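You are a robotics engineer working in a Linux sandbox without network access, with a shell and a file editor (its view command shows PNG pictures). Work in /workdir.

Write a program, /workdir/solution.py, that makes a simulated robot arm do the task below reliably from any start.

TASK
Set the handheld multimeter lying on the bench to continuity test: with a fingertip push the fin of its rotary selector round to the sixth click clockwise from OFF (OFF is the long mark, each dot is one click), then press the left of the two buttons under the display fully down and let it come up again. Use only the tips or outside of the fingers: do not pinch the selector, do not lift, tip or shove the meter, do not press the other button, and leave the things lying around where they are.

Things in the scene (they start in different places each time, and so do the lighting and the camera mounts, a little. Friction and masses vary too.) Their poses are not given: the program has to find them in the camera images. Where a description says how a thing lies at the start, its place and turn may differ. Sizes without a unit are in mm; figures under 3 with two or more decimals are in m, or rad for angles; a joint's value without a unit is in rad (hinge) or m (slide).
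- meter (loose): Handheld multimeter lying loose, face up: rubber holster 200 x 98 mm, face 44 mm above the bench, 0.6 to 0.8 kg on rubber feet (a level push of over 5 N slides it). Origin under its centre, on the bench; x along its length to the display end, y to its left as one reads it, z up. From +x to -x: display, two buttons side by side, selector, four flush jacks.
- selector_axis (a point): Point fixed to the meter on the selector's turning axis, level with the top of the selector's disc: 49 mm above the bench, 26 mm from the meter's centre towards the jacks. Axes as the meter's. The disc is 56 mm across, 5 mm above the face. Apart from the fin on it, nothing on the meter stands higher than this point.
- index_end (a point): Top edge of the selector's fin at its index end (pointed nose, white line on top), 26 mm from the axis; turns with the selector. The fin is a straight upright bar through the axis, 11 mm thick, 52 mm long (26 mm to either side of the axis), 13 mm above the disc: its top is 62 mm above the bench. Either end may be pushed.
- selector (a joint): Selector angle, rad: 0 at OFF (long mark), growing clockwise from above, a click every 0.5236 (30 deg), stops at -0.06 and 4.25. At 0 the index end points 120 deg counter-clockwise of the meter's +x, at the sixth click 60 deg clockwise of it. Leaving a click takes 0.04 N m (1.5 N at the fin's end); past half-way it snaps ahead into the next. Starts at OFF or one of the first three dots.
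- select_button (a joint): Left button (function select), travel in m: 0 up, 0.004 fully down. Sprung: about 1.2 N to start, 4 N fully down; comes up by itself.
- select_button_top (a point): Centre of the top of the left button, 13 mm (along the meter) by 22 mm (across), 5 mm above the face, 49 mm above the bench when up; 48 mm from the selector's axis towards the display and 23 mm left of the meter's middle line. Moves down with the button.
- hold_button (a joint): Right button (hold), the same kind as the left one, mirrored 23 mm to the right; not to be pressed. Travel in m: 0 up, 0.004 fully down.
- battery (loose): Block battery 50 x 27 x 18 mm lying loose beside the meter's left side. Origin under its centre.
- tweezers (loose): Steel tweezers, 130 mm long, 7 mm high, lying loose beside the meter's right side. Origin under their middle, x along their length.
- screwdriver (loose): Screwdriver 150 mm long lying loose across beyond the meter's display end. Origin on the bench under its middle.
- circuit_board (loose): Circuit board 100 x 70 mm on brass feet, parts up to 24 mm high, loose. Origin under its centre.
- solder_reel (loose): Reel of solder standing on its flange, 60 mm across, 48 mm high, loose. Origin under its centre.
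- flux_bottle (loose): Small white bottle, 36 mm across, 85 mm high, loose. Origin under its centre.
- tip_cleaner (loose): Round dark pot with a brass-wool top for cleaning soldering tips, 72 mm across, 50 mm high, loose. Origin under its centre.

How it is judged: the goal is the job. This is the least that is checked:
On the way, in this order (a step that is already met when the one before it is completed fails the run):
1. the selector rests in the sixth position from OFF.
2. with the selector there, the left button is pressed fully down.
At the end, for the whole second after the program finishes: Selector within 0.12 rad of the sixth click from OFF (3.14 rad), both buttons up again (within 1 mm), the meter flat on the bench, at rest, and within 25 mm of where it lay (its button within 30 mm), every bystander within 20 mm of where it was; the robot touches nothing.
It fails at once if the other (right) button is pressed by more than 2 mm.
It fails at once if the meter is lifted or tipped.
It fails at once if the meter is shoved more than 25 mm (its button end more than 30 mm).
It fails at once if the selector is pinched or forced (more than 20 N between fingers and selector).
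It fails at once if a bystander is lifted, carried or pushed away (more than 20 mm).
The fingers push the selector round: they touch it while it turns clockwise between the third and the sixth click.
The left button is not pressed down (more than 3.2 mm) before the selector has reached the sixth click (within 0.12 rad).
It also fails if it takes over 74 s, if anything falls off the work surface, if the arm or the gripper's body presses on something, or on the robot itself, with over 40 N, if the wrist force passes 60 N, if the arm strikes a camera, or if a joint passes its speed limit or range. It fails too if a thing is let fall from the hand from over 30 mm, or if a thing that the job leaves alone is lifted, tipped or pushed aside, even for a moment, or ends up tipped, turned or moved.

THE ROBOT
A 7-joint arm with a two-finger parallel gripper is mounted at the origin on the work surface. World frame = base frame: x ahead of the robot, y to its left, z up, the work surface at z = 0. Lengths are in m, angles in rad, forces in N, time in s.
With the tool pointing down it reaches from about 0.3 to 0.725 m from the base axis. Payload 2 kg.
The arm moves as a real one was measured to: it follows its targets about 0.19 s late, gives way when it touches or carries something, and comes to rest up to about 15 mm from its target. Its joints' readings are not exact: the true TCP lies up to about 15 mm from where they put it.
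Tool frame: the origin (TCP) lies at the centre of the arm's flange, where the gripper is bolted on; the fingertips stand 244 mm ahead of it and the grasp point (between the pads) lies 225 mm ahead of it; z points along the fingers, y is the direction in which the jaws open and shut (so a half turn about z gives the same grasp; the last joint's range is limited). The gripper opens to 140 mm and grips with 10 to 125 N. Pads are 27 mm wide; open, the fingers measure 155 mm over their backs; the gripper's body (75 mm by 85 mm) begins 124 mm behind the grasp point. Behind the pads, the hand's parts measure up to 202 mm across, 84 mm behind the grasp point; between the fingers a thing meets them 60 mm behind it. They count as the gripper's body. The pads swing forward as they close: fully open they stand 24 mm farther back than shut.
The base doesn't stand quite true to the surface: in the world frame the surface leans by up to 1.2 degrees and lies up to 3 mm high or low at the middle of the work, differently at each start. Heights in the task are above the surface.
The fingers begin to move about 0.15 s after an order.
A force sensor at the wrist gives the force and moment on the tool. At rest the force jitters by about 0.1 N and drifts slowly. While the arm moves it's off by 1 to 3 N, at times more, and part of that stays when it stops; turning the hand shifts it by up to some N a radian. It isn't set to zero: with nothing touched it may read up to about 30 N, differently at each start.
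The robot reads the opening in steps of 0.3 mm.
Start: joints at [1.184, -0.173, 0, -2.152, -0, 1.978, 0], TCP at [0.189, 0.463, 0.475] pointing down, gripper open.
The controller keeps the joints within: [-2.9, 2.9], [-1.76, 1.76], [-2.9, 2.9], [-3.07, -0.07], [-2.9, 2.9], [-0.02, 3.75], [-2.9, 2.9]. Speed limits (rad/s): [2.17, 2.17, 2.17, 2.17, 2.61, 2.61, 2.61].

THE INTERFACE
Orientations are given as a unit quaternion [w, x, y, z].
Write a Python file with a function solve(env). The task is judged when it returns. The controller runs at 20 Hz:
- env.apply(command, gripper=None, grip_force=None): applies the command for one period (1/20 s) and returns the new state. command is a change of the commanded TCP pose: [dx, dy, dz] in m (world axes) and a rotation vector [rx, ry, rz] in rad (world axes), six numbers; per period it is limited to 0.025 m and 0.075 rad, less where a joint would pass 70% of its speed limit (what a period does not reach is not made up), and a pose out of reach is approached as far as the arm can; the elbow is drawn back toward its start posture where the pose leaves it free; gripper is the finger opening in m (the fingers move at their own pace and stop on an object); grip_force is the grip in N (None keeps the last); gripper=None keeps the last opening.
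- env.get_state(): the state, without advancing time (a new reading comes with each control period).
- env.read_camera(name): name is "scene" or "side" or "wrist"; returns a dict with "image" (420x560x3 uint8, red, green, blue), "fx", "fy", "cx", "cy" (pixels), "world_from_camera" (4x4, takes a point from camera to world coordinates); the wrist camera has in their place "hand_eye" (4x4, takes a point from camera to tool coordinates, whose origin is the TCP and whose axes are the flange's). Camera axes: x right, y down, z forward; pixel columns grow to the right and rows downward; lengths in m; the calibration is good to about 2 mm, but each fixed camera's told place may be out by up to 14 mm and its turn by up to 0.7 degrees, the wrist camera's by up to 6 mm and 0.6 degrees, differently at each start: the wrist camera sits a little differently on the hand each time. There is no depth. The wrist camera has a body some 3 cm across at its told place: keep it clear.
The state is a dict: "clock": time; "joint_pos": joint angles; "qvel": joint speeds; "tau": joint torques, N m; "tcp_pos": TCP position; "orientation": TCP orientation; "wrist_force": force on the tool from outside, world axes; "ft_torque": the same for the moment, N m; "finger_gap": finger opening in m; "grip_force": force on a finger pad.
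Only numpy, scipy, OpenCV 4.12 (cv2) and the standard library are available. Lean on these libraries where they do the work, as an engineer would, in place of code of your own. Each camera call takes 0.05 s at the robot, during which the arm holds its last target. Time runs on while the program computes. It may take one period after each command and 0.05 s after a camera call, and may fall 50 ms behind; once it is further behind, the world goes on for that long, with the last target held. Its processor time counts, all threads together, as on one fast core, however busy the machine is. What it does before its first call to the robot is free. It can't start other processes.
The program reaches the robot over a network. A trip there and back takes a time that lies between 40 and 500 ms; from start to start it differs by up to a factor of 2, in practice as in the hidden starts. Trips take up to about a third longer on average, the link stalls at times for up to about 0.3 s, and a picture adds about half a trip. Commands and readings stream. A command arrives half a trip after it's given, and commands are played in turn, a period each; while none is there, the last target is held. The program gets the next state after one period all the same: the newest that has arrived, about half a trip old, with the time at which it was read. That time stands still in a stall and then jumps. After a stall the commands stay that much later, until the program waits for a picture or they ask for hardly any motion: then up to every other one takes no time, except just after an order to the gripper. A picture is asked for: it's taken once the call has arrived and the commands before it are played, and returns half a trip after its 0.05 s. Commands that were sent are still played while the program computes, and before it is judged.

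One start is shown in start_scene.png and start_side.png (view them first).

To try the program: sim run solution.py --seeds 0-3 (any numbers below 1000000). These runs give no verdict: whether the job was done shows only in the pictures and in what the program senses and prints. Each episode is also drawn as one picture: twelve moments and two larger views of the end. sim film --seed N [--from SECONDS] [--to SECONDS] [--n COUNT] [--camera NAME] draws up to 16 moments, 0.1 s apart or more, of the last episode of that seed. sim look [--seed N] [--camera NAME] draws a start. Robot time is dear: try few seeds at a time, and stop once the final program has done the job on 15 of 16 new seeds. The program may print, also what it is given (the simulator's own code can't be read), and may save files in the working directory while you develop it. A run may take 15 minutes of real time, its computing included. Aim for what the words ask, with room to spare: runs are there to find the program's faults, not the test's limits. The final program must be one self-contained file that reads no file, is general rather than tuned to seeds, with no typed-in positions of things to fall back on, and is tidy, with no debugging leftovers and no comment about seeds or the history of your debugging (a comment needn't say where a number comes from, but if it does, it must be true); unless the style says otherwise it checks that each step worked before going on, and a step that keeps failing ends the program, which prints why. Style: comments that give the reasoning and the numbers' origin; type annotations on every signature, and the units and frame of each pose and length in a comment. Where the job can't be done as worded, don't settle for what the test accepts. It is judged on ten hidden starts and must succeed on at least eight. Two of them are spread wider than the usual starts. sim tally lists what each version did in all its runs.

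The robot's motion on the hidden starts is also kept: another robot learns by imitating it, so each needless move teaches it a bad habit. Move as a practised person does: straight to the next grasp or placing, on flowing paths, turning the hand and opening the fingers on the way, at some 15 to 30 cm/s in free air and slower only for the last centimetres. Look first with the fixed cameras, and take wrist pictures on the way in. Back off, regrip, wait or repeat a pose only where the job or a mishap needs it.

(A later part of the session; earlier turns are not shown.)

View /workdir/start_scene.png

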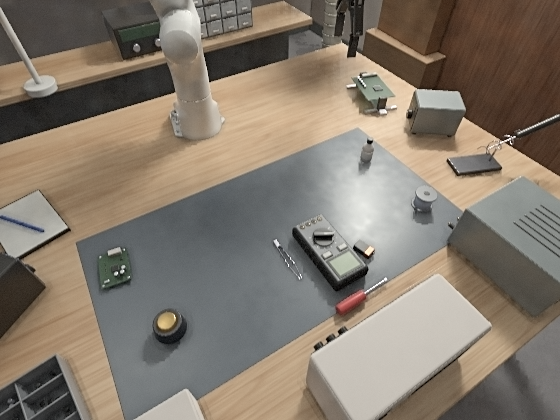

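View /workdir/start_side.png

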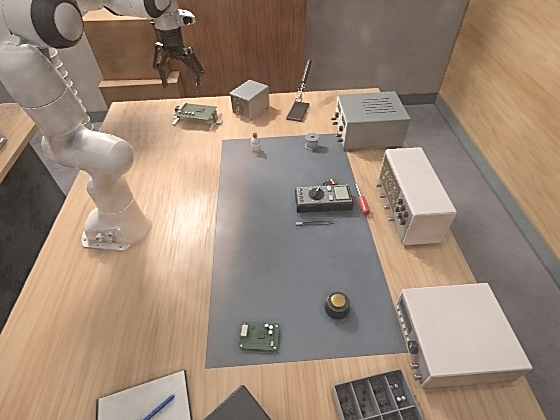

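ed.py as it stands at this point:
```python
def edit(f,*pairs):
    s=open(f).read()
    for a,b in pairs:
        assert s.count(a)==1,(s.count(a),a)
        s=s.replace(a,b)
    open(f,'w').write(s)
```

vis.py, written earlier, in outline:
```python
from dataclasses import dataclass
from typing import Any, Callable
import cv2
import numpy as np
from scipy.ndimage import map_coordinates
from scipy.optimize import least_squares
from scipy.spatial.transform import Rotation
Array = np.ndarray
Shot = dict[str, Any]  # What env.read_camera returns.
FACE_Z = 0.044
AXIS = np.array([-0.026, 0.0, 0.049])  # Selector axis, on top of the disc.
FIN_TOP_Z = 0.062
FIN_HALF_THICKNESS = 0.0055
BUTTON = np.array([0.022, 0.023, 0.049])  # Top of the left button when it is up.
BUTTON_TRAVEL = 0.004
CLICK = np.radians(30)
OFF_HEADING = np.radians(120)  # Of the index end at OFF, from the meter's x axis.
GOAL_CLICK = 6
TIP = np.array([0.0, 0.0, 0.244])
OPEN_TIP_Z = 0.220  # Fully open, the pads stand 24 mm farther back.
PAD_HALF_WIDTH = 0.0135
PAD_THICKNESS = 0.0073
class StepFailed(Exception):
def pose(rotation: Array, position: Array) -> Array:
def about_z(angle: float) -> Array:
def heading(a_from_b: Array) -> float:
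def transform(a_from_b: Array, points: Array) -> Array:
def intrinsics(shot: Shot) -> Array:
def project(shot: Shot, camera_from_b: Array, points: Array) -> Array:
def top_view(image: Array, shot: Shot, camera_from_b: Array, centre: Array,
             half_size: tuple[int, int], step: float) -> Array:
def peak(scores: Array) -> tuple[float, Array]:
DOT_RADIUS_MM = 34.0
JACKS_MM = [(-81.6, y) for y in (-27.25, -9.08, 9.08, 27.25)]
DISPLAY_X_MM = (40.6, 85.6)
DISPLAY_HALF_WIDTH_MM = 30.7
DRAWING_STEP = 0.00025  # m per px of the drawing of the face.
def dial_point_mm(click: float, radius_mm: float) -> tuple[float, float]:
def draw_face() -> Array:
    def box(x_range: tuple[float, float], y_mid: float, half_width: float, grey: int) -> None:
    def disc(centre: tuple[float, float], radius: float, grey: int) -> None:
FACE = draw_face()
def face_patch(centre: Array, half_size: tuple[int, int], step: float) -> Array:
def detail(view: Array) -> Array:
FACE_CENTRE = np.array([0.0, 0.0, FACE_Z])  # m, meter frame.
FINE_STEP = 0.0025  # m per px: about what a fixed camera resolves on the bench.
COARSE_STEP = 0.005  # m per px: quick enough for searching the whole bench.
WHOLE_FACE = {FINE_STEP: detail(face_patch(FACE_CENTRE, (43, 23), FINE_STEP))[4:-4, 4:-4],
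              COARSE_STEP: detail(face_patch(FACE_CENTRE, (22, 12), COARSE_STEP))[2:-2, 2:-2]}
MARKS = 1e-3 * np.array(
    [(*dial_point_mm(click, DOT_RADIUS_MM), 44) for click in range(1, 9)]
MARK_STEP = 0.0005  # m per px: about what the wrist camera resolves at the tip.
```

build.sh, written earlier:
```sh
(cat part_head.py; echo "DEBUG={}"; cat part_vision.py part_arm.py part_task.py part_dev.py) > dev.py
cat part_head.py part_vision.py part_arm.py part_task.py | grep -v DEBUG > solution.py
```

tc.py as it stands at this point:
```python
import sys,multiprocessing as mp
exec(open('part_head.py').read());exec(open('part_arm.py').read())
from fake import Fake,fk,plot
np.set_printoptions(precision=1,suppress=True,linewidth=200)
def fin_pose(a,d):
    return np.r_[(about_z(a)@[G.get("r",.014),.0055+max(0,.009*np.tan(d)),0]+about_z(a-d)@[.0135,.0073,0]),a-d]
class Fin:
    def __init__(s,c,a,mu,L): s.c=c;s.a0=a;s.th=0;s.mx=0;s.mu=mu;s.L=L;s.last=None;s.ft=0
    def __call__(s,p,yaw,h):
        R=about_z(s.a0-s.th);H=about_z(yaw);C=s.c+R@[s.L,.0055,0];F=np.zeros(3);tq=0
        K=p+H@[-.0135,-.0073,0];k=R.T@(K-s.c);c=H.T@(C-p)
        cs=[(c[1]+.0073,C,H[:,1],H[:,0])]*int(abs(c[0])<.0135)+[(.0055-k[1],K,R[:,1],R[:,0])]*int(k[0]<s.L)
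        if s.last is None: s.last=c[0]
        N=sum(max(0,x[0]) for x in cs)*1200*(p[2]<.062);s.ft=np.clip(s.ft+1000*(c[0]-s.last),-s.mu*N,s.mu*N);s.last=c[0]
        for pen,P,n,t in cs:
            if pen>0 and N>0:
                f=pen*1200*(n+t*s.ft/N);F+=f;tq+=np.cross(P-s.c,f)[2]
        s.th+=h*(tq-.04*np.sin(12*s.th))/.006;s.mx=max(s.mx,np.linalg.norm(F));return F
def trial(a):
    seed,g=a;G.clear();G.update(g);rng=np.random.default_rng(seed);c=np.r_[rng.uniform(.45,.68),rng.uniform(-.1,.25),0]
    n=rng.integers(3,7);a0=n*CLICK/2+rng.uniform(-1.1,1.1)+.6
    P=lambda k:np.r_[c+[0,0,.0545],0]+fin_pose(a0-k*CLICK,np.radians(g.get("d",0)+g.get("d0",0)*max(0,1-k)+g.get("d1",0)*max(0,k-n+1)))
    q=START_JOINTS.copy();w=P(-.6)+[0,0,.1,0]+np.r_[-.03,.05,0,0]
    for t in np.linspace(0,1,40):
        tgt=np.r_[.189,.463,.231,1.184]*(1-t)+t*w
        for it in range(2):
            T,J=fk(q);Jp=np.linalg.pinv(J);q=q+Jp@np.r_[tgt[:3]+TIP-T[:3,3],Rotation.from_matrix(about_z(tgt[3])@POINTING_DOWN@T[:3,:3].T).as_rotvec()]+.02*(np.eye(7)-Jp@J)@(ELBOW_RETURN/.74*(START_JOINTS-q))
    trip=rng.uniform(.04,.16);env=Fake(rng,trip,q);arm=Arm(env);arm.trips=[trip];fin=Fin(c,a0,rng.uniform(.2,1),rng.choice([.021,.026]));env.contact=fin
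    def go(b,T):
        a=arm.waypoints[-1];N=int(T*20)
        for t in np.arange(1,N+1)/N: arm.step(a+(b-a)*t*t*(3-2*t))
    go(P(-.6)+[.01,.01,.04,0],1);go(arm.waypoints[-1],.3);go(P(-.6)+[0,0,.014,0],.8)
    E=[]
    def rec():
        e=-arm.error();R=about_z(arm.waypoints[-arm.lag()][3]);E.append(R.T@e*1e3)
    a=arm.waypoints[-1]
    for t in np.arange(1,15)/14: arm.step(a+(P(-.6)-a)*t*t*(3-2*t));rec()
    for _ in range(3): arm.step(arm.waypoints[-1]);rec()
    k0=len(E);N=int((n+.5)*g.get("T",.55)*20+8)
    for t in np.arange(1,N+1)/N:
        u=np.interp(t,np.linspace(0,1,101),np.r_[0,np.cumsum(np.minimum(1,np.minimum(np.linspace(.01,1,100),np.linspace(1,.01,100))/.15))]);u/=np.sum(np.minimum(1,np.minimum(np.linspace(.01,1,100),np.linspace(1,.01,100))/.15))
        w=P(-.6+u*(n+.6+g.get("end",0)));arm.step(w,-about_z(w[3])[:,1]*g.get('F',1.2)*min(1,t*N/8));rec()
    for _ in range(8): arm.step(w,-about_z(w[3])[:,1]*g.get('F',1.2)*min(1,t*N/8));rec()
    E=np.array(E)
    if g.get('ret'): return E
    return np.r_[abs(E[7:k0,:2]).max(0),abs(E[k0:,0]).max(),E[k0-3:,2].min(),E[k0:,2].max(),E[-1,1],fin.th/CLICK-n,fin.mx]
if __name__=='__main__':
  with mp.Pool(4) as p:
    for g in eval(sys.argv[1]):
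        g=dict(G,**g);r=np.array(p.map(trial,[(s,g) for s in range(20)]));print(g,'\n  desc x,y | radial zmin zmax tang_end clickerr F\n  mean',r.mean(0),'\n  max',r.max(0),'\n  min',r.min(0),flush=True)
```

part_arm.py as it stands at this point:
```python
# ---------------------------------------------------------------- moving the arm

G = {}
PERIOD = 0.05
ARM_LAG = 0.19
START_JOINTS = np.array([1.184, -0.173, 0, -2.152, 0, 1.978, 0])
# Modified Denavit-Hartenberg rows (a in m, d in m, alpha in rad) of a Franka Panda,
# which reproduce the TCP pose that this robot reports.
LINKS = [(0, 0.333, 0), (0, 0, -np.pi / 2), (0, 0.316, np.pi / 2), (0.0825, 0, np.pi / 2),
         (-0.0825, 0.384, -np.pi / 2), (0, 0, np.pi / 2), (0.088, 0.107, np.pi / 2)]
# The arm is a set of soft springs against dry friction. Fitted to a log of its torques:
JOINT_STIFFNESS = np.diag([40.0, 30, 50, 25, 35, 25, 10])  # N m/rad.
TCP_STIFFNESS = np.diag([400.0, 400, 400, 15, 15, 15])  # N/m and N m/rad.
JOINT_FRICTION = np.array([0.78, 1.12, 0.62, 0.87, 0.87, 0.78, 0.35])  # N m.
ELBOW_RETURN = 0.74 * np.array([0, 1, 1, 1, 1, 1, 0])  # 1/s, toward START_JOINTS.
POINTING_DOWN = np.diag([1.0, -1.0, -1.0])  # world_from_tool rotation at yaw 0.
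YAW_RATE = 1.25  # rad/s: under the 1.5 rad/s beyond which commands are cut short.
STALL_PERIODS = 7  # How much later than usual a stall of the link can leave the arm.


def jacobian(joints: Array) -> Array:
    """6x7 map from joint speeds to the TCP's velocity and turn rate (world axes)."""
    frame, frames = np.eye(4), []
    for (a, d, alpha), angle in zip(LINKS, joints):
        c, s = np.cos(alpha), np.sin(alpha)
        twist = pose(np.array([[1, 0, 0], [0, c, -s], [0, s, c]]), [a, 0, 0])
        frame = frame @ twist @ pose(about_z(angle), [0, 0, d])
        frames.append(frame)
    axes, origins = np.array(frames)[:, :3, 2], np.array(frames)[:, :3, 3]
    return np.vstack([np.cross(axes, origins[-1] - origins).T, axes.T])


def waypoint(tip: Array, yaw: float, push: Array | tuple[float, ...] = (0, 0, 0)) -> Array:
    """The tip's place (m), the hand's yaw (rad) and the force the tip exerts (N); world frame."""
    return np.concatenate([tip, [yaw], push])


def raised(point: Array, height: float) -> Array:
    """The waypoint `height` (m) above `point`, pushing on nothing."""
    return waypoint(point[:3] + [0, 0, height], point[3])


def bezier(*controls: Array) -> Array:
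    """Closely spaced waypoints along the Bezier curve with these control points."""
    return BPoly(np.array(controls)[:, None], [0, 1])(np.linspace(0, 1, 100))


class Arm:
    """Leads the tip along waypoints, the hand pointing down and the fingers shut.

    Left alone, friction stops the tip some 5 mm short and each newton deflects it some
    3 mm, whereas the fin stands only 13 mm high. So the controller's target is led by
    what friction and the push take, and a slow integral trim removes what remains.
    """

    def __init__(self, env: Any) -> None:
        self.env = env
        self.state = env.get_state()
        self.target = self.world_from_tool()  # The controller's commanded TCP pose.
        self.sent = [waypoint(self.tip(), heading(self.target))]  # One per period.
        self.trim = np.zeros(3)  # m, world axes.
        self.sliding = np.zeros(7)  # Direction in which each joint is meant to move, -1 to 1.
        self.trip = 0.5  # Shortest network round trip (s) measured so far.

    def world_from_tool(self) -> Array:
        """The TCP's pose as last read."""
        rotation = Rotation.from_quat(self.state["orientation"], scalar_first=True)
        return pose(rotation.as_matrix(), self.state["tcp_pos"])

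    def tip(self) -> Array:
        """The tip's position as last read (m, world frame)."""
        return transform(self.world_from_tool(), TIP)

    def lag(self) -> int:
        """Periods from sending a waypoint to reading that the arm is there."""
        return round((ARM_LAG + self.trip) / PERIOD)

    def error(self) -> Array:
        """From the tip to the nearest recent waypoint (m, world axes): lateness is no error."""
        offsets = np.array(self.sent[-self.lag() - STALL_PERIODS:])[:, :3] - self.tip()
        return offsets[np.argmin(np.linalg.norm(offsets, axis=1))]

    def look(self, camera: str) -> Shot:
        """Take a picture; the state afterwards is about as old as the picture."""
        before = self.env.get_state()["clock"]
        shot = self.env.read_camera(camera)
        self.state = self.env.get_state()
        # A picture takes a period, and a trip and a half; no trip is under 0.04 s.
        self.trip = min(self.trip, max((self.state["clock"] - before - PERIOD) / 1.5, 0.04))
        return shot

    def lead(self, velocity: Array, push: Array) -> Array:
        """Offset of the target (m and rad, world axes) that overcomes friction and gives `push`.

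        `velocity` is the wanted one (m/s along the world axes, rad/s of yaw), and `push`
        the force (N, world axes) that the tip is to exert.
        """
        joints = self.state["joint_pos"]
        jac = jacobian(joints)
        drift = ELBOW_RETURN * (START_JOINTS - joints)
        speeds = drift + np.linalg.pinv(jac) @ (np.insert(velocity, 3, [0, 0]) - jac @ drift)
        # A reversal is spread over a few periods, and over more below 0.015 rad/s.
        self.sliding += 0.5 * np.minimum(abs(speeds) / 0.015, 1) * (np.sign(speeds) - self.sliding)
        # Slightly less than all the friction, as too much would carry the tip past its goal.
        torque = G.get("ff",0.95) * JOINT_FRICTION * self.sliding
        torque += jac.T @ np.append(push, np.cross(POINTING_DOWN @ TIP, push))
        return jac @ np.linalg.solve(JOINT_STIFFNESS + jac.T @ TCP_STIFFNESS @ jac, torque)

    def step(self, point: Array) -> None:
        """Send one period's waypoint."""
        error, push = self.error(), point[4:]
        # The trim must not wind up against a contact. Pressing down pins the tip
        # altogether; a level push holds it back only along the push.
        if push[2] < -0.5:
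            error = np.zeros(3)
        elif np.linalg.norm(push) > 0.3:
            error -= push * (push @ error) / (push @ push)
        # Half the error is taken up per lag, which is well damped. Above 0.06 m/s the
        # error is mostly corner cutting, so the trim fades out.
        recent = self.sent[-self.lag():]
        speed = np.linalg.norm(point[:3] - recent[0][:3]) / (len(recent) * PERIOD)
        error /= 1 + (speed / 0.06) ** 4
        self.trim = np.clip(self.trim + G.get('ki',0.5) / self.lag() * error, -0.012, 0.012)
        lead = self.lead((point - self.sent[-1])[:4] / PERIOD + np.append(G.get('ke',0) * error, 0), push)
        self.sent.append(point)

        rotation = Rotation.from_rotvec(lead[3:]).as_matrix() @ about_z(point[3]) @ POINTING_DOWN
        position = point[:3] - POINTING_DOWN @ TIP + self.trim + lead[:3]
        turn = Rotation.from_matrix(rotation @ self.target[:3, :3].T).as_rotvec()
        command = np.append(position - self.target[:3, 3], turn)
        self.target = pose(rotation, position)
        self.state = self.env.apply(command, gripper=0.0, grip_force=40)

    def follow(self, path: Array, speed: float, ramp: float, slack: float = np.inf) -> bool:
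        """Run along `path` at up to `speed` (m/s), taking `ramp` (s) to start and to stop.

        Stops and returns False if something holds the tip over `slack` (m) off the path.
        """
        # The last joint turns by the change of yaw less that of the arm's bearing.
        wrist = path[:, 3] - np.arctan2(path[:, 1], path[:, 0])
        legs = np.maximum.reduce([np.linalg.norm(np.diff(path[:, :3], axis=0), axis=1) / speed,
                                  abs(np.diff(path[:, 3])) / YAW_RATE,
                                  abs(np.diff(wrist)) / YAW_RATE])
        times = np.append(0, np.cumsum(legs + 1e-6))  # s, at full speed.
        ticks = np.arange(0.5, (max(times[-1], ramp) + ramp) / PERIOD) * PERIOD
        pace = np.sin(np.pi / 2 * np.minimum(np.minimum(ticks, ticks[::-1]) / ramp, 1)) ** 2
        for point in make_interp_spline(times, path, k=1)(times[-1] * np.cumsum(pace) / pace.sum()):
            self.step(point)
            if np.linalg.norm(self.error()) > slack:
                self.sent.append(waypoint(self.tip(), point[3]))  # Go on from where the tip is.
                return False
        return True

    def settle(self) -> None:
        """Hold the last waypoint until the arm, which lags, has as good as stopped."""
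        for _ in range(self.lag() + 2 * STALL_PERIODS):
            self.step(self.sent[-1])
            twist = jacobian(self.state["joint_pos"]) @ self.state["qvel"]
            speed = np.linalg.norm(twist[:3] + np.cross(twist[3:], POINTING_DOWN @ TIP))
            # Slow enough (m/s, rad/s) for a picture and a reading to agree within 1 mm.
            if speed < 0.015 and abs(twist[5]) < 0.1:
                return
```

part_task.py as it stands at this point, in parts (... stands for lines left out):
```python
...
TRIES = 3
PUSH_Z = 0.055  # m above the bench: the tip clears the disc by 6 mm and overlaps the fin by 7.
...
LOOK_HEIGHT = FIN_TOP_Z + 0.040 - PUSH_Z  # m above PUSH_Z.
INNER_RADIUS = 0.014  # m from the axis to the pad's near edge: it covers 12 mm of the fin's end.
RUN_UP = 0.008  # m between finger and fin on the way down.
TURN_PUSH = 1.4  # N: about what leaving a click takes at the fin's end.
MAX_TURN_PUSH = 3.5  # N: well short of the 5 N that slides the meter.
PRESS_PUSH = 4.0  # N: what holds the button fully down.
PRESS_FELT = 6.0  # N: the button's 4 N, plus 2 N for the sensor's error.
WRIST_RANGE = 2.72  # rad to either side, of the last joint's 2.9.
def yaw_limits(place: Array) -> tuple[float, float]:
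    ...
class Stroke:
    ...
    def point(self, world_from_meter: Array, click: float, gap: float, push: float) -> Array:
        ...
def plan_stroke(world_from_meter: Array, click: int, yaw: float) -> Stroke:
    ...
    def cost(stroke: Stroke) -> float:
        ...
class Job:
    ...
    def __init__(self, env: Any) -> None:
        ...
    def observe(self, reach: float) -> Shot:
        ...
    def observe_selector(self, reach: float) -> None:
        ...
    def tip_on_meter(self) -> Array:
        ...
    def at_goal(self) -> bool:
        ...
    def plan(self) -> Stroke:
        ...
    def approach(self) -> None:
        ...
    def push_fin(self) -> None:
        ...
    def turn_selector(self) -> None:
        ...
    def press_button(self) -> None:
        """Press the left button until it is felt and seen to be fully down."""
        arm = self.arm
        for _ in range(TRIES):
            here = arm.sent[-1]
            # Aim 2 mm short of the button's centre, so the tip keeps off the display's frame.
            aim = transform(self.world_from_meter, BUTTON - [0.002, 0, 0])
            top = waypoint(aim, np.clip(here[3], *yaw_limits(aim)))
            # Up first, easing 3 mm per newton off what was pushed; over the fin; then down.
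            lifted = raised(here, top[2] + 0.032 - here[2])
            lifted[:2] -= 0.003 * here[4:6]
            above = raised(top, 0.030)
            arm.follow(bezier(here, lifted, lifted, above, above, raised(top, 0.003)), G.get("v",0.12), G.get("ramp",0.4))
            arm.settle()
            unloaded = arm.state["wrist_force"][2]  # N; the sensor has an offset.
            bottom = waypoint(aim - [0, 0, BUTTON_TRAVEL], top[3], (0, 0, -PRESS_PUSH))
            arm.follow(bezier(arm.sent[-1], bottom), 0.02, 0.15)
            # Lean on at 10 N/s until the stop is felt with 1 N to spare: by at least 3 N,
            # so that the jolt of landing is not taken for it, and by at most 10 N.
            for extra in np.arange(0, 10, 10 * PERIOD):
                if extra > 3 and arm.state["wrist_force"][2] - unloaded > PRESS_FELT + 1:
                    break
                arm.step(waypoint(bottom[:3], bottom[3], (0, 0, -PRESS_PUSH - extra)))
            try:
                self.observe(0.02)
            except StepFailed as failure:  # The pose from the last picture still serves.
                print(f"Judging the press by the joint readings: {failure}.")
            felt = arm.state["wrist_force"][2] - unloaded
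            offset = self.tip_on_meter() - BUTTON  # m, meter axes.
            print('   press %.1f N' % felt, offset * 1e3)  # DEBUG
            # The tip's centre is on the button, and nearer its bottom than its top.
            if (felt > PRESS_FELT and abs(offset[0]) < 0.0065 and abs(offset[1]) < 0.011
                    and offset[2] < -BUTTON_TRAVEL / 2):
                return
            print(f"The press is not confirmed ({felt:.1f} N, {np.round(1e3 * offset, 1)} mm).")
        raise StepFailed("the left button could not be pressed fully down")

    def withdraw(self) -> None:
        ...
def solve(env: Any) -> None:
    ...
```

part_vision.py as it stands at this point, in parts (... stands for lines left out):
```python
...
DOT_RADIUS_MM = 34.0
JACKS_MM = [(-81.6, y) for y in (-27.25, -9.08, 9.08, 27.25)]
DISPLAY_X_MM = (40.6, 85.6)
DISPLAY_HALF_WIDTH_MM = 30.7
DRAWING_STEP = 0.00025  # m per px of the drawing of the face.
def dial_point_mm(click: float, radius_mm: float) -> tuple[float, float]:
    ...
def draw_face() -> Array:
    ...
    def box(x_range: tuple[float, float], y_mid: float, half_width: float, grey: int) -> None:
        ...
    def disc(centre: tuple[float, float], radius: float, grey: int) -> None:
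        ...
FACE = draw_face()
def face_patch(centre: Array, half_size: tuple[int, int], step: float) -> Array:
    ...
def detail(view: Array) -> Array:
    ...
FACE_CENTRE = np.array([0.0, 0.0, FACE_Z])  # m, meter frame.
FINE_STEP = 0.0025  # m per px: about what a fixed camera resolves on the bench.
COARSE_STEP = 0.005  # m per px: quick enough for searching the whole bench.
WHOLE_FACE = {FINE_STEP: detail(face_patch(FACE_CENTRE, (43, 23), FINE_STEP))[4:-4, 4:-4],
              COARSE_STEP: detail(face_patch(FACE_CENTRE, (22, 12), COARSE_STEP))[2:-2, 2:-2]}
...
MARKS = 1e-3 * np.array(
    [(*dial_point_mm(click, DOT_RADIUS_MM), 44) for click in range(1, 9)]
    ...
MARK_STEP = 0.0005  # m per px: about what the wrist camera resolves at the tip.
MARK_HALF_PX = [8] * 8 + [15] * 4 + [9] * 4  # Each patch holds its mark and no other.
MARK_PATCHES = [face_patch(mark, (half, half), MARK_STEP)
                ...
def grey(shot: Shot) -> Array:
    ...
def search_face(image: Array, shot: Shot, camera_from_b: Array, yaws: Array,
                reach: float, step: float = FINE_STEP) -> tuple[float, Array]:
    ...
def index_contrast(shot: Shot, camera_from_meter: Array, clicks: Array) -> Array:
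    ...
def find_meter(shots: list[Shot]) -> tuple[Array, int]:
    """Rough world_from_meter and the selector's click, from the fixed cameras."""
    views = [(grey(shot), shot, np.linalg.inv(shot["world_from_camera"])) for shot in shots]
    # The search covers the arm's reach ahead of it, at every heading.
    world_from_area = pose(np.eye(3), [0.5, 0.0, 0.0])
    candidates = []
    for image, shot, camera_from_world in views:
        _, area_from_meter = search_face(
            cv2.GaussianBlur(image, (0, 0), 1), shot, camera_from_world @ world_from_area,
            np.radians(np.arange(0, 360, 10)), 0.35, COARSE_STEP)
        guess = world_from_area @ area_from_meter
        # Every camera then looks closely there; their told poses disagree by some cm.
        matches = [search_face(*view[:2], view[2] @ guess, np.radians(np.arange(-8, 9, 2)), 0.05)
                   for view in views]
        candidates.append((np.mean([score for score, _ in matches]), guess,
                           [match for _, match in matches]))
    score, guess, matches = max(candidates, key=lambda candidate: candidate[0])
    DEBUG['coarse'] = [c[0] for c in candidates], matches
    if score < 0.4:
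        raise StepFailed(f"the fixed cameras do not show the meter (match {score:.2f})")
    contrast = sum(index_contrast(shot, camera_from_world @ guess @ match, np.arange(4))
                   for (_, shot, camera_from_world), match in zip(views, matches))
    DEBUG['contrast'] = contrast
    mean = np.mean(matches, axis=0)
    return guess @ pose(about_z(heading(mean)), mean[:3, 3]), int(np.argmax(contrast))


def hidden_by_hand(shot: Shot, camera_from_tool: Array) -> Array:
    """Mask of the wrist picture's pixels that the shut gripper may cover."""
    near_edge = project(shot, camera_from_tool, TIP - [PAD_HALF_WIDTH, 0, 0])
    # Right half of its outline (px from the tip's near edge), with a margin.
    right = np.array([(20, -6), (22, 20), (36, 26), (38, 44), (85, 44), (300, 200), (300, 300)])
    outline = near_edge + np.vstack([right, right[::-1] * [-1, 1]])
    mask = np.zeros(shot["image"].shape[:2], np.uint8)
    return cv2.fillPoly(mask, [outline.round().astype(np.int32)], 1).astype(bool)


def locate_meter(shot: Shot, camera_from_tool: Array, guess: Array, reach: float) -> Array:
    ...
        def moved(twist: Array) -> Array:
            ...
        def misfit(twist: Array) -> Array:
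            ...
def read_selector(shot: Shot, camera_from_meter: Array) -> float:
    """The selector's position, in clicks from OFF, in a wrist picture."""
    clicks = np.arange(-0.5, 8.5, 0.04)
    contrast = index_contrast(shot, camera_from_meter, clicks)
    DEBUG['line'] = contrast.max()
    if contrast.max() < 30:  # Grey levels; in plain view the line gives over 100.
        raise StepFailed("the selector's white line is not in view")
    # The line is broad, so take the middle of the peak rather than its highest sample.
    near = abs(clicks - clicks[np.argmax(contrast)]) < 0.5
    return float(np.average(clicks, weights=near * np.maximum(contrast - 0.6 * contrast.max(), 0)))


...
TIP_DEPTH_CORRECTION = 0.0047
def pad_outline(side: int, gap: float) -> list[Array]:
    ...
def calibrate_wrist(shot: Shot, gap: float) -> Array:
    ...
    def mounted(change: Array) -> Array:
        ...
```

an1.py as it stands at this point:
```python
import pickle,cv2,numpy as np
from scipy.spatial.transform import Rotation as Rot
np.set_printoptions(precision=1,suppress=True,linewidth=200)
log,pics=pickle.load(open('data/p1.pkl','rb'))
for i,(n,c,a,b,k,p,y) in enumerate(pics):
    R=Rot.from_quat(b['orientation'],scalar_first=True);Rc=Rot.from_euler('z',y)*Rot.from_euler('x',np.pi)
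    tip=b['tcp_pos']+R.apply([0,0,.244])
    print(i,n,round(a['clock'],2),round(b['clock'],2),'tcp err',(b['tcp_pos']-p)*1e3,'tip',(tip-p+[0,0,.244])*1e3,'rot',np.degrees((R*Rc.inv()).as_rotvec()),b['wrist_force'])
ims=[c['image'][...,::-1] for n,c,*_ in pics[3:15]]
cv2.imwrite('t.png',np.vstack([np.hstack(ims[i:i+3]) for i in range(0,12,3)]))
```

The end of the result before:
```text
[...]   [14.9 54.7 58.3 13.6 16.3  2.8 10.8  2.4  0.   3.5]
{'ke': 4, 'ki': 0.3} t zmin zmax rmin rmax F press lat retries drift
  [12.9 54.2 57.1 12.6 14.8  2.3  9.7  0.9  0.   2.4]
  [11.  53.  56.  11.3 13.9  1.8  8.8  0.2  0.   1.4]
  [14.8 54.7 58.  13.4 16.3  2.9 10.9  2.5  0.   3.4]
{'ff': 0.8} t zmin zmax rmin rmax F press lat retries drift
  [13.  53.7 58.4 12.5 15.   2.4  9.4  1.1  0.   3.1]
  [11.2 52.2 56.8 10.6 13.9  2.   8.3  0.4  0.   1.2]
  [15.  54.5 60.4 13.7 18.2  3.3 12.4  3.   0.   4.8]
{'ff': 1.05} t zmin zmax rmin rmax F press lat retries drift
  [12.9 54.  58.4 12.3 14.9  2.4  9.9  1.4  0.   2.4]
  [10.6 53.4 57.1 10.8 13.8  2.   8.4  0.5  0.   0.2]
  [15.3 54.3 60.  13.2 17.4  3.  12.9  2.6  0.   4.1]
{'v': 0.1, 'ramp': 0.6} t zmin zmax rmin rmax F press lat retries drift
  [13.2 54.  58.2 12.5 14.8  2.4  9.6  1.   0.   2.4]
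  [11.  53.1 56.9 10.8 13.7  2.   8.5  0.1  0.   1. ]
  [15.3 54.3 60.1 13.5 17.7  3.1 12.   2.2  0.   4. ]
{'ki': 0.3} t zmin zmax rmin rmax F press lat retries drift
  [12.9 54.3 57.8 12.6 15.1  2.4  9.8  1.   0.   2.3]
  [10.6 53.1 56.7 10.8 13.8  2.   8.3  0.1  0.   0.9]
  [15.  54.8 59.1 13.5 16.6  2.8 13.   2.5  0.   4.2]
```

```bash
cd /workdir; python - <<'E'
from ed import edit
edit('part_arm.py',('G = {}\n',''),('G.get("ff",0.95)','0.95'),
('''        # Half the error is taken up per lag, which is well damped. Above 0.06 m/s the
        # error is mostly corner cutting, so the trim fades out.
''','''        # Above 0.06 m/s the error is mostly corner cutting, so it is faded out.
'''),
('''        self.trim = np.clip(self.trim + G.get('ki',0.5) / self.lag() * error, -0.012, 0.012)
        lead = self.lead((point - self.sent[-1])[:4] / PERIOD + np.append(G.get('ke',0) * error, 0), push)
''','''        # The trim takes up about a third of the error per lag, which is well damped.
        self.trim = np.clip(self.trim + 0.35 / self.lag() * error, -0.012, 0.012)
        # The wanted velocity also closes the error, at 3/s, which frees a stuck joint.
        lead = self.lead((point - self.sent[-1])[:4] / PERIOD + np.append(3 * error, 0), push)
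'''))
edit('part_task.py',('G.get("v",0.12), G.get("ramp",0.4)','0.12, 0.5'),
('''            # The tip's centre is on the button, and nearer its bottom than its top.
            if (felt > PRESS_FELT and abs(offset[0]) < 0.0065 and abs(offset[1]) < 0.011
''','''            # The tip overlaps the button by 4 mm or more, nearer its bottom than its top.
            if (felt > PRESS_FELT and abs(offset[0]) < 0.010 and abs(offset[1]) < 0.014
'''))
edit('part_vision.py',('contrast.max() < 30:','contrast.max() < 50:'),('0.35, COARSE_STEP','0.45, COARSE_STEP'))
s=open('part_vision.py').read()
a=s.index('    candidates = []');b=s.index('def hidden_by_hand')
s=s[:a]+'''    candidates = []
    for image, shot, camera_from_world in views:
        _, area_from_meter = search_face(
            cv2.GaussianBlur(image, (0, 0), 1), shot, camera_from_world @ world_from_area,
            np.radians(np.arange(0, 360, 10)), 0.45, COARSE_STEP)
        guess = world_from_area @ area_from_meter
        # Each camera then looks closely there, as their told poses disagree by some cm.
        sightings = []
        for close_image, close_shot, close_from_world in views:
            score, shift = search_face(close_image, close_shot, close_from_world @ guess,
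                                       np.radians(np.arange(-8, 9, 2)), 0.05)
            if score > 0.4:  # The meter itself typically scores 0.55 to 0.75.
                contrast = index_contrast(close_shot, close_from_world @ guess @ shift, np.arange(4))
                sightings.append((score, guess @ shift, contrast))
        candidates.append(sightings)
    sightings = max(candidates, key=lambda seen: sum(score for score, _, _ in seen))
    DEBUG['coarse'] = [x[0] for x in sightings], [[round(x[0], 2) for x in c] for c in candidates]
    if not sightings:
        raise StepFailed("the fixed cameras do not show the meter")
    _, poses, contrasts = zip(*sightings)
    DEBUG['contrast'] = np.sum(contrasts, axis=0)
    mean = np.mean(poses, axis=0)
    return pose(about_z(heading(mean)), mean[:3, 3]), int(np.argmax(np.sum(contrasts, axis=0)))


'''+s[b:]
open('part_vision.py','w').write(s)
E
sh build.sh; (cat part_head.py; echo "DEBUG={}"; cat part_vision.py) > vis.py
mkdir -p looks; for s in $(seq 100 139); do for c in scene side wrist; do f=$(sim look --seed $s --camera $c | awk '{print $2}'); mv $f looks/${c}_$s.png; done; done
cat > tv2.py <<'E'
import pickle,time
from vis import *
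np.set_printoptions(precision=1,suppress=True,linewidth=200)
log,pics=pickle.load(open('data/p1.pkl','rb'));out=[];out2=[]
for s in range(100,140):
    sh=[dict(pics[i][1],image=cv2.imread(f'looks/{n}_{s}.png')[...,::-1].copy()) for i,n in enumerate(['scene','side','wrist'])]
    try:
        W,k=find_meter(sh[:2]);C=calibrate_wrist(sh[2],.14);print(s,W[:2,3]*1e3,round(np.degrees(heading(W))),k,DEBUG['coarse'][1],DEBUG['contrast'],DEBUG['cal'][0]*1e3)
    except StepFailed as ex: print(s,ex)
    out.append(top_view(sh[0]['image'][...,::-1].copy(),sh[0],np.linalg.inv(sh[0]['world_from_camera'])@W,FACE_CENTRE,(110,65),.0012))
    C[2,3]-=TIP_DEPTH_CORRECTION;im=cv2.resize(sh[2]['image'][...,::-1],None,fx=2,fy=2,interpolation=cv2.INTER_CUBIC)
    for sd in(-1,1):
        for e in pad_outline(sd,.14):
            for p in project(sh[2],C,e)[::3]: cv2.circle(im,tuple(((p+.5)*2-.5).round().astype(int)),1,(0,255,0),-1)
    out2.append(np.hstack([im[440:660,170:320],im[440:660,800:950]]))
cv2.imwrite('t.png',np.vstack([np.hstack(out[i:i+8]) for i in range(0,40,8)]))
cv2.imwrite('t2.png',np.vstack([np.hstack(out2[i:i+5]) for i in range(0,40,5)]))
E
OMP_NUM_THREADS=1 python tv2.py
```

View /workdir/t.png

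View /workdir/t2.png

```text
100 [543.6 128.1] -77 0 [[0.47, 0.66], [0.48, 0.67]] [ 69.6   0.2 -17.7   4.7] [ 8.5  0.7  4.4 -2.1]
101 [645.1 128.1] 125 2 [[0.81, 0.52], [0.81, 0.53]] [ -3.7   7.5 152.5 -49.4] [-5.1  1.4  3.8 -3.9]
102 [ 578.4 -113.6] -1 1 [[0.75, 0.67], [0.73, 0.67]] [-43.7 203.2 -29.1  -2.7] [-3.1  0.4 -2.6  2.3]
103 [550.   66.7] -78 2 [[0.68, 0.66], [0.67, 0.66]] [-12.3 -37.   83.8   8.4] [ 4.7  3.6  3.4 -1.9]
104 [517.9 -54. ] -71 3 [[0.59, 0.67], [0.58, 0.7]] [ -1.1   9.9 -62.4 296. ] [ 2.5 -0.2  3.7 -3.4]
105 [496.6 140. ] 5 0 [[0.68, 0.61], [0.69, 0.63]] [168.2  -5.5 -27.7   9.2] [-6.8  6.1 -0.2 -3.9]
106 [ 653.9 -108.3] -133 3 [[0.71, 0.68], [0.7, 0.68]] [ -1.3  -6.6 -44.4 226.1] [ 3.2  1.2  0.7 -4.5]
107 [509.   64.1] -95 1 [[0.59, 0.66], [0.6, 0.65]] [-25.7  36.1  20.2   0.5] [-3.8  1.9 -0.1 -0.9]
108 [ 616.1 -210.4] 137 1 [[0.72, 0.72], [0.71, 0.72]] [-32.1 271.6 -48.3  -1.9] [7.9 0.4 3.8 1.7]
109 [479.8 179.1] -105 1 [[0.64, 0.6], [0.62, 0.61]] [-43.5 192.4  -3.5   5. ] [ 8.8  6.9 -0.7 -3.7]
110 [584.   77.5] 167 1 [[0.7, 0.56], [0.7, 0.56]] [-64.8 232.3 -45.5 -16.4] [ 2.7  1.   4.5 -4.6]
111 [448.1 -93.5] -146 0 [[0.63, 0.63], [0.62, 0.64]] [239.2   4.7 -11.2  -1.5] [-7.3  1.7  2.4 -3.1]
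112 [538.7 -57.4] 94 1 [[0.62, 0.69], [0.61, 0.7]] [-20.5 195.4 -42.5 -21.6] [-2.5  4.3  0.1 -4.5]
113 [506.4  -3.8] -117 2 [[0.68, 0.66], [0.66, 0.66]] [ -3.7 -53.1 153.7  -8.2] [ 8.3  2.  -4.  -4.1]
114 [612.8  51.4] -143 1 [[0.71, 0.55], [0.71, 0.55]] [-41.6 209.5 -34.3 -19.3] [1.7 1.1 1.4 1. ]
115 [610.5 -42.9] -55 0 [[0.76, 0.67], [0.76, 0.69]] [177.8 -20.4  -6.   -1.1] [ 4.9  0.4 -3.7  2.9]
116 [578.7 136. ] -81 3 [[0.57, 0.61], [0.58, 0.6]] [ -3.5 -32.2 -43.4 216.8] [ 9.8 -2.3 -4.7 -2.5]
117 [ 690.5 -106.1] 165 1 [[0.79, 0.56], [0.77, 0.54]] [-51.4 190.9 -20.3  -6.5] [ 5.3  1.4 -2.9  1.9]
118 [679.8  55.6] -177 3 [[0.51, 0.64], [0.51, 0.63]] [ -2.  -14.2 -48.  195.7] [ 8.2 -0.9 -0.3 -1. ]
119 [604.7  76.2] -128 3 [[0.58, 0.46], [0.65]] [ -9.1 -16.7 -21.7  79.1] [10.2  2.6  7.7 -3.7]
120 [ 555.2 -136. ] -111 0 [[0.66, 0.67], [0.65, 0.68]] [196.9 -30.2 -18.6  -2.8] [ 8.6 -2.  -0.6 -1.4]
121 [615.6 184.7] -19 0 [[0.68, 0.61], [0.66, 0.61]] [198.8 -26.   -6.7  -0.8] [-0.   4.6 -2.2 -5.7]
122 [510.1 -37.1] -82 1 [[0.62, 0.62], [0.63, 0.63]] [-31.5  67.7  -1.9   2.2] [7.8 2.  1.4 1.2]
123 [695.8 -23.6] -152 2 [[0.74, 0.64], [0.7, 0.63]] [-12.  -49.6 203.9 -32.9] [-0.4  0.3  1.9 -4.2]
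124 [654.7 148.3] 124 3 [[0.69, 0.69], [0.71, 0.68]] [-2.9 -7.  37.9 61. ] [-4.7  1.1  3.5  0.4]
125 [ 573.8 -146.9] -109 0 [[0.75, 0.65], [0.73, 0.67]] [192.5 -30.6 -14.3   1.3] [ 4.5  2.8  0.8 -2.8]
126 [ 559.6 -124.6] -104 3 [[0.52, 0.72], [0.52, 0.73]] [  1.1 -11.5 -48.8 230.2] [ 1.  -0.6  1.3 -1.8]
127 [499.9   2.5] 163 1 [[0.76, 0.65], [0.76, 0.65]] [-38.5 169.1  -2.7 -15.6] [-1.1 -1.5  1.5  0.4]
128 [513.9  65.2] -139 3 [[0.62, 0.68], [0.62, 0.65]] [ -7.3  -2.3 -50.  234.1] [ 9.6  3.9 -3.1 -3.7]
129 [529.5 -34. ] -152 2 [[0.71, 0.62], [0.69, 0.63]] [-10.9 -46.9 144.1  -7.9] [ 5.6 -1.6  2.9 -0.1]
130 [ 535.  -172.8] -133 2 [[0.7, 0.56], [0.68, 0.57]] [ -6.  -29.5  85.7   8.9] [-4.3  6.1  3.1 -0.5]
131 [543.8  14.5] 117 0 [[0.72, 0.7], [0.7, 0.72]] [146.1 -35.6 -17.4  23.1] [-1.7 -1.5 -2.2 -1.8]
132 [594.8  65.1] 74 0 [[0.62, 0.6], [0.62, 0.6]] [ 43.8  15.2 -16.  -11.7] [ 2.2  2.9  1.  -4.5]
133 [536.3  68.8] 1 2 [[0.63, 0.58], [0.63, 0.58]] [-13.  -10.7 160.5 -29. ] [ 7.3  0.7 -3.  -4.9]
134 [ 506.  -128.3] -35 1 [[0.71, 0.66], [0.71, 0.65]] [-27.  147.9   0.  -13.6] [10.5 -3.1 -3.  -0.8]
135 [612.5  23.3] -151 2 [[0.74, 0.66], [0.72, 0.67]] [ -1.4 -44.4 127.2   1.5] [-0.1 -1.1  0.8  2.7]
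136 [484.9  24.4] -110 2 [[0.62, 0.61], [0.61, 0.62]] [ -7.8 -53.8 123.4  17.7] [ 2.6 -4.5 -1.5 -0.2]
137 [572.9   0.2] -34 3 [[0.76, 0.62], [0.75, 0.63]] [ 28.5 -17.8 -31.7 273.7] [ 7.5  3.1 -5.1 -3.3]
138 [648.3  83.4] 107 1 [[0.74, 0.59], [0.72, 0.6]] [  2.3 133.6 -46.2  10.3] [ 5.5 -6.6 -1.7 -3.7]
139 [663.5 103.7] -125 3 [[0.69, 0.65], [0.69, 0.67]] [ -6.3 -19.4 -40.9 146. ] [ 6.9  0.2  4.2 -3.5]
```

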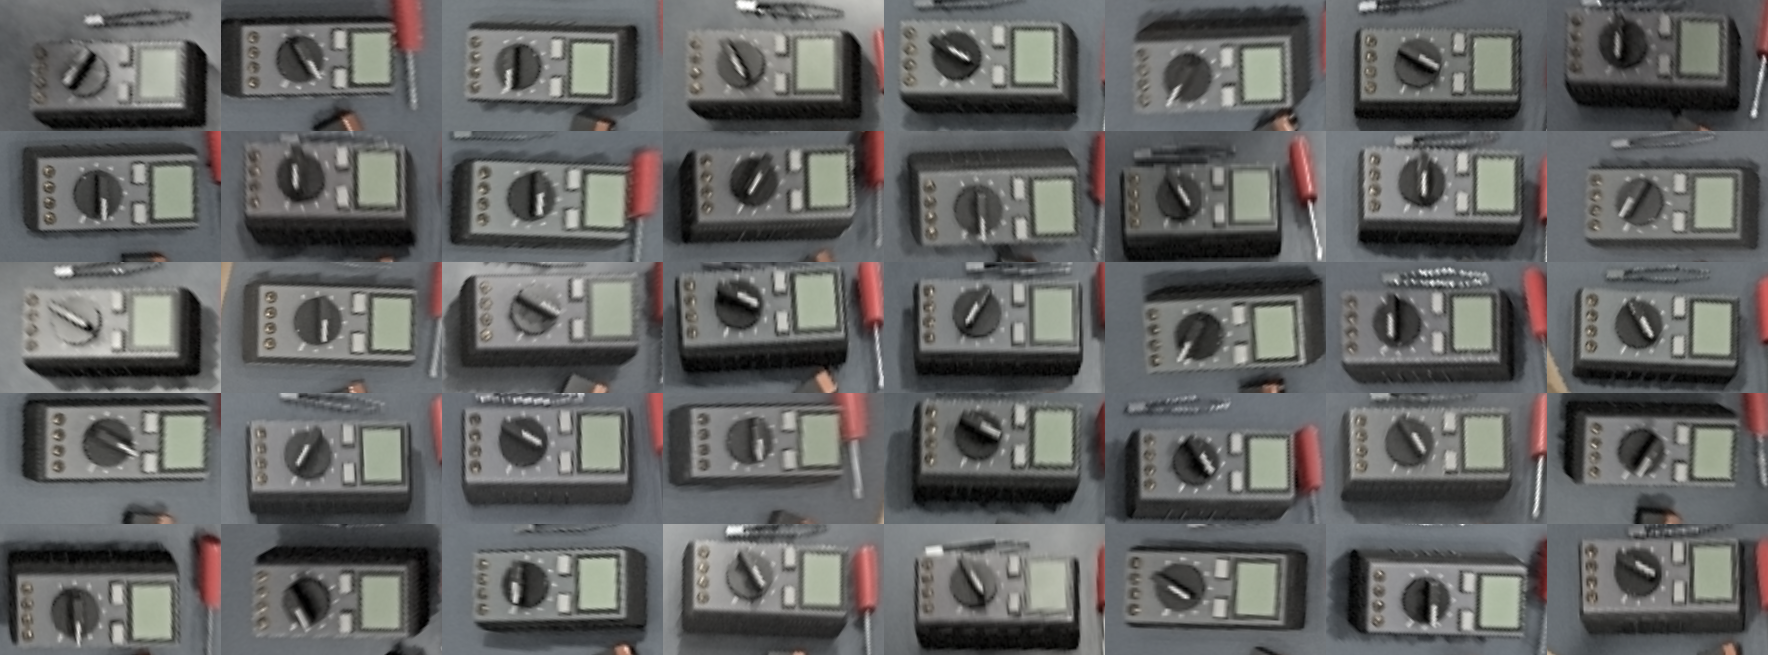

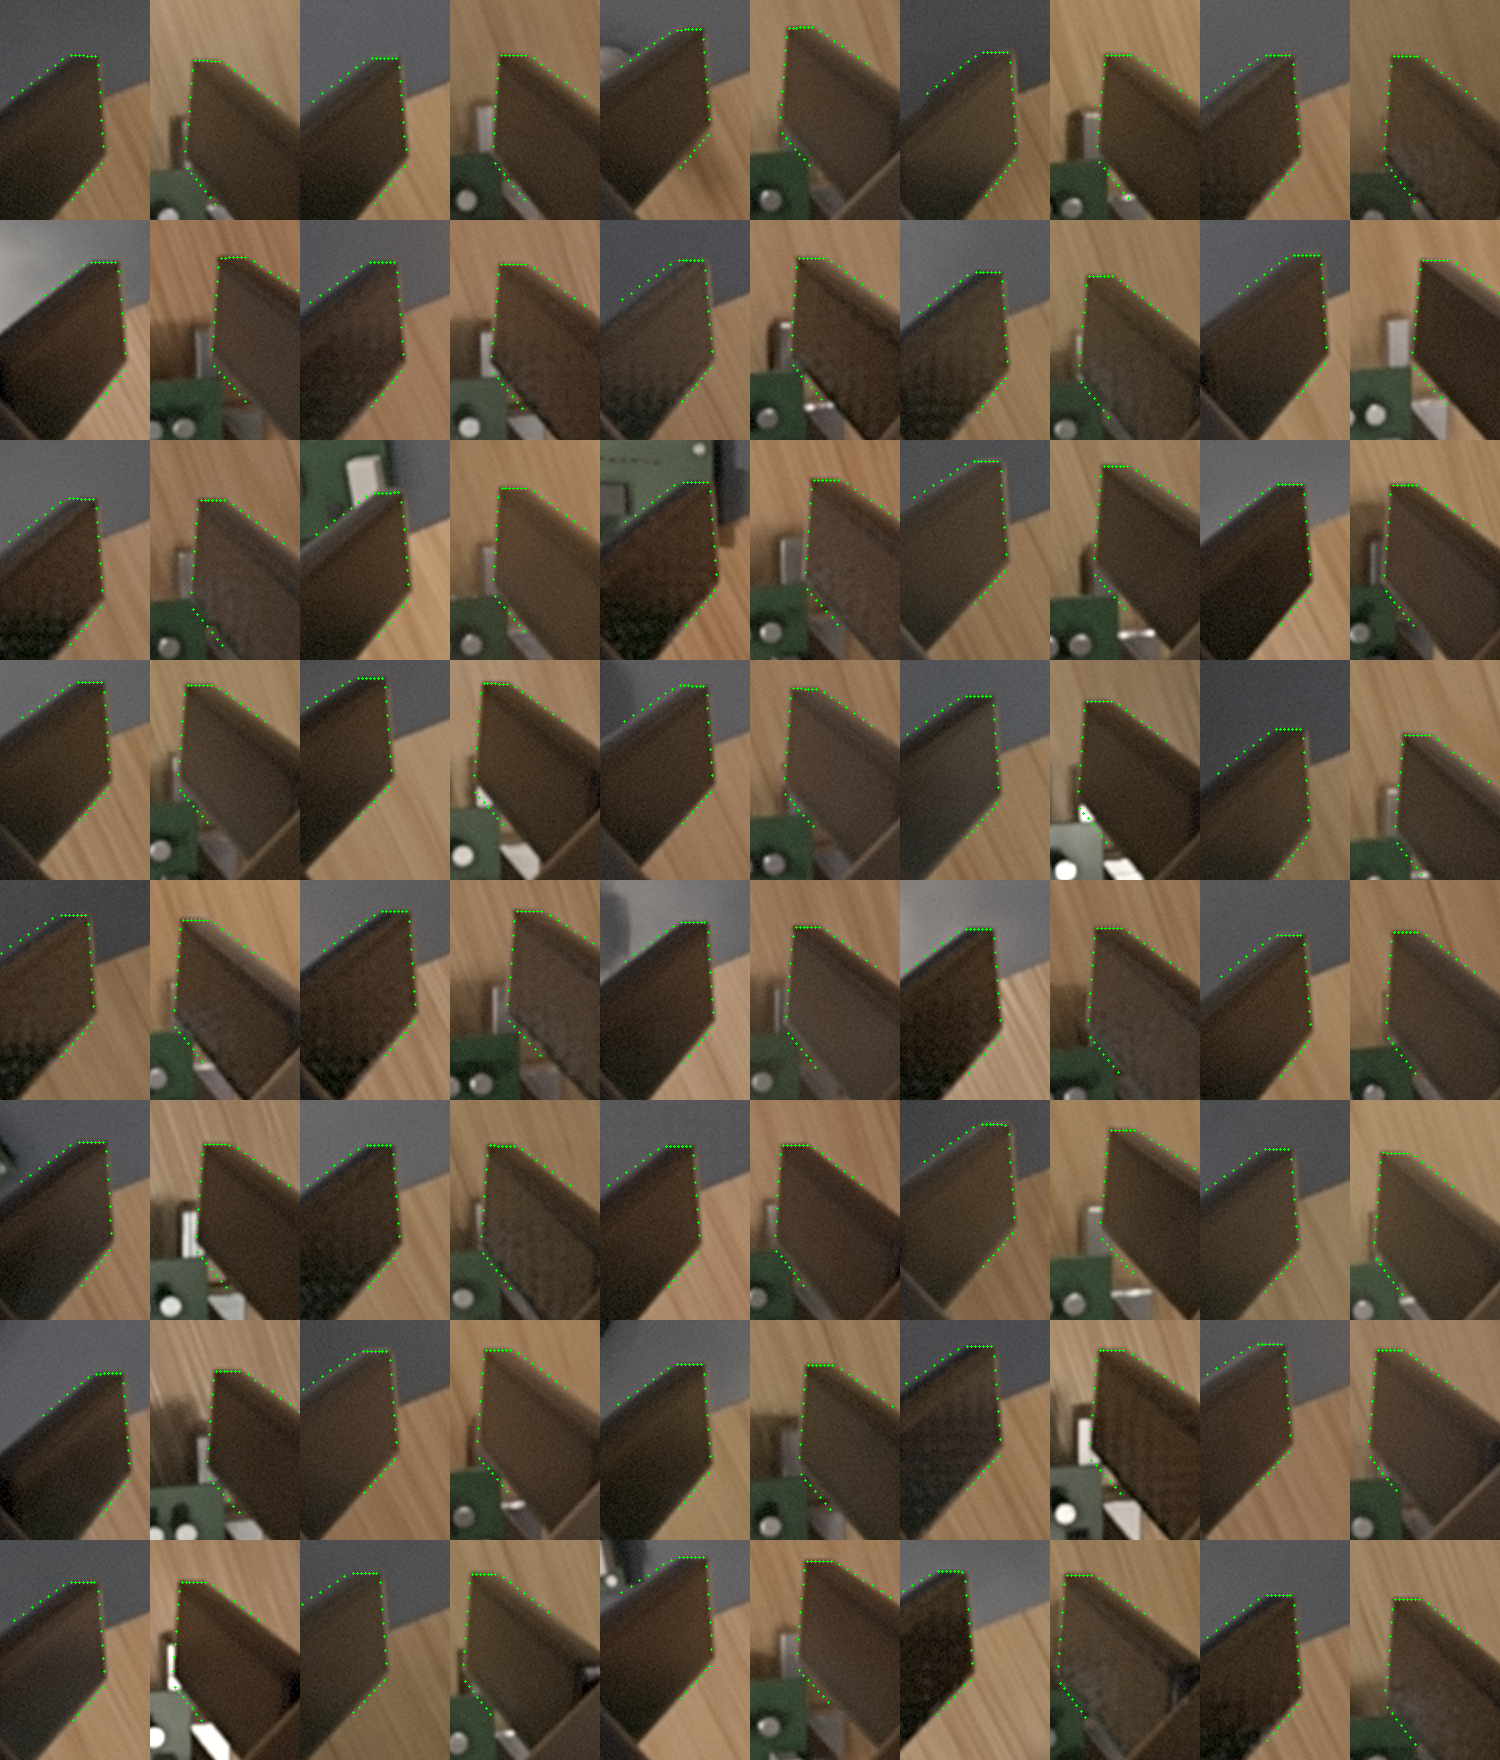

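```bash
cd /workdir; for s in 117 111 108 116 132; do sim run dev.py --seeds $s; done
```

```text
seed 117: ran (14.58 s, 0.12 s of it while the program computed)
  peaks (forces smoothed over 0.04 s; joint_speed as a share of its limit): {'wrist_N': 7.74, 'joint_speed': 0.35}
  printed:
    coarse [0.81, 0.61] [-47.9 281.2 -44.7  -6.7] cal [ 5.6  1.5 -3.   1.9] trip 0.04
    t=4.4 axis [ 716.3 -110.3   51.8] yaw 167.3 tip [  0.7 -51.7 100.8] match 0.87 n=14 e=0.40 q7 -1.52
       selector 1.00 161
    t=9.6 axis [ 715.1 -106.9   51.4] yaw 167.3 tip [-54.3  23.5  52.8] match 0.78 n=15 e=0.25 q7 1.00
       selector 6.03 122
    t=12.1 axis [ 716.5 -106.4   51.2] yaw 167.5 tip [23.8 22.4 45.8] match 0.62 n=11 e=0.53 q7 1.06
       press 8.0 N [ 1.8 -0.6 -3.2]
    t=13.3 axis [ 717.1 -108.5   50.5] yaw 167.4 tip [ 20.8  20.2 109. ] match 0.68 n=12 e=0.34 q7 1.07
       selector 5.99 172
    Done: the selector is at the sixth click; the left button was pressed and let go.
    data/r_b2097.pkl
seed 117 drawn, picture: /workdir/pics/film_8_117.png
1 run
seed 111: ran (14.86 s, 0.11 s of it while the program computed)
  peaks (forces smoothed over 0.04 s; joint_speed as a share of its limit): {'wrist_N': 9.47, 'joint_speed': 0.49}
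  printed:
    coarse [0.67, 0.64] [259.4 -46.7  -5.7   7.6] cal [-7.3  1.7  2.4 -3. ] trip 0.04
    t=3.7 axis [484.1 -87.4  54.2] yaw -145.5 tip [ 11.5 -37.9  94.4] match 0.80 n=16 e=0.24 q7 -2.53
       selector -0.01 152
    t=9.9 axis [481.5 -86.3  53.6] yaw -145.4 tip [-52.2  19.2  54.1] match 0.67 n=15 e=0.51 q7 0.26
       selector 6.04 153
    t=12.4 axis [481.5 -85.4  52.7] yaw -145.3 tip [20.1 21.9 46.1] match 0.68 n=12 e=0.29 q7 0.17
       press 9.2 N [-1.9 -1.1 -2.9]
    t=13.5 axis [480.1 -87.   51.3] yaw -145.5 tip [ 16.1  24.7 106.7] match 0.79 n=14 e=0.15 q7 0.17
       selector 6.02 145
    Done: the selector is at the sixth click; the left button was pressed and let go.
    data/r_cc333.pkl
seed 111 drawn, picture: /workdir/pics/film_9_111.png
1 run
seed 108: ran (14.83 s, 0.12 s of it while the program computed)
  peaks (forces smoothed over 0.04 s; joint_speed as a share of its limit): {'wrist_N': 8.24, 'joint_speed': 0.34}
  printed:
    coarse [0.78, 0.69] [-45.9 288.8 -44.9  -7.5] cal [8.1 0.4 3.8 1.7] trip 0.04
    t=4.6 axis [ 650.  -230.5   55.9] yaw 138.9 tip [  5.8 -58.   96.7] match 0.79 n=16 e=0.29 q7 -1.21
       selector 1.00 158
    t=9.8 axis [ 649.6 -226.7   54.4] yaw 139.0 tip [-54.3  23.3  54.3] match 0.78 n=15 e=0.24 q7 1.28
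       selector 6.02 154
    t=12.4 axis [ 651.  -226.9   54.4] yaw 139.2 tip [23.6 23.9 45.6] match 0.68 n=12 e=0.80 q7 1.38
       press 8.7 N [ 1.6  0.9 -3.4]
    t=13.5 axis [ 650.2 -228.8   53.1] yaw 139.0 tip [ 20.   20.2 109.6] match 0.77 n=14 e=0.17 q7 1.40
       selector 6.01 154
    Done: the selector is at the sixth click; the left button was pressed and let go.
    data/r_29250.pkl
seed 108 drawn, picture: /workdir/pics/film_10_108.png
1 run
seed 116: ran (12.66 s, 0.09 s of it while the program computed)
  peaks (forces smoothed over 0.04 s; joint_speed as a share of its limit): {'wrist_N': 9.85, 'joint_speed': 0.52}
  printed:
    coarse [0.59, 0.59] [ -3.1 -28.1 -17.5 219.1] cal [ 9.8 -2.3 -4.7 -2.5] trip 0.04
    t=3.5 axis [575.6 165.   57. ] yaw -78.6 tip [-64.  -44.8  96.6] match 0.65 n=14 e=0.25 q7 -1.99
       selector 3.00 140
    t=7.6 axis [573.1 165.4  55.3] yaw -78.6 tip [-49.8  18.8  55.9] match 0.73 n=15 e=0.22 q7 -0.47
       selector 6.21 166
    t=10.2 axis [572.  165.7  53.4] yaw -78.5 tip [18.8 23.4 45.4] match 0.68 n=12 e=0.57 q7 -0.55
       press 9.3 N [-3.2  0.4 -3.6]
    t=11.3 axis [571.6 163.3  52. ] yaw -78.6 tip [ 17.8  27.6 104.4] match 0.76 n=15 e=0.25 q7 -0.54
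       selector 6.00 167
    Done: the selector is at the sixth click; the left button was pressed and let go.
    data/r_1cd52.pkl
seed 116 drawn, picture: /workdir/pics/film_11_116.png
1 run
seed 132: ran (14.09 s, 0.11 s of it while the program computed)
  peaks (forces smoothed over 0.04 s; joint_speed as a share of its limit): {'wrist_N': 11.62, 'joint_speed': 0.58}
  printed:
    coarse [0.72, 0.64] [-27.  221.8 -55.6 -12.2] cal [ 2.6  2.9  1.  -4.6] trip 0.04
    t=4.0 axis [596.7  29.7  55.6] yaw 73.4 tip [-35.2  55.9  97.3] match 0.76 n=16 e=0.85 q7 -2.76
       selector 0.97 159
    t=9.3 axis [595.3  29.5  54.2] yaw 73.1 tip [ -0.7 -17.8  55.6] match 0.54 n=12 e=1.06 q7 -0.23
       selector 6.01 123
    t=11.7 axis [595.4  30.3  55.4] yaw 73.4 tip [19.7 23.1 44.3] match 0.46 n=10 e=0.31 q7 -0.13
       press 10.2 N [-2.3  0.1 -4.7]
    t=12.8 axis [595.3  28.1  53.4] yaw 73.1 tip [ 20.7  20.5 108.3] match 0.61 n=14 e=0.56 q7 -0.11
       selector 6.01 157
    Done: the selector is at the sixth click; the left button was pressed and let go.
    data/r_c13db.pkl
seed 132 drawn, picture: /workdir/pics/film_12_132.png
1 run
```

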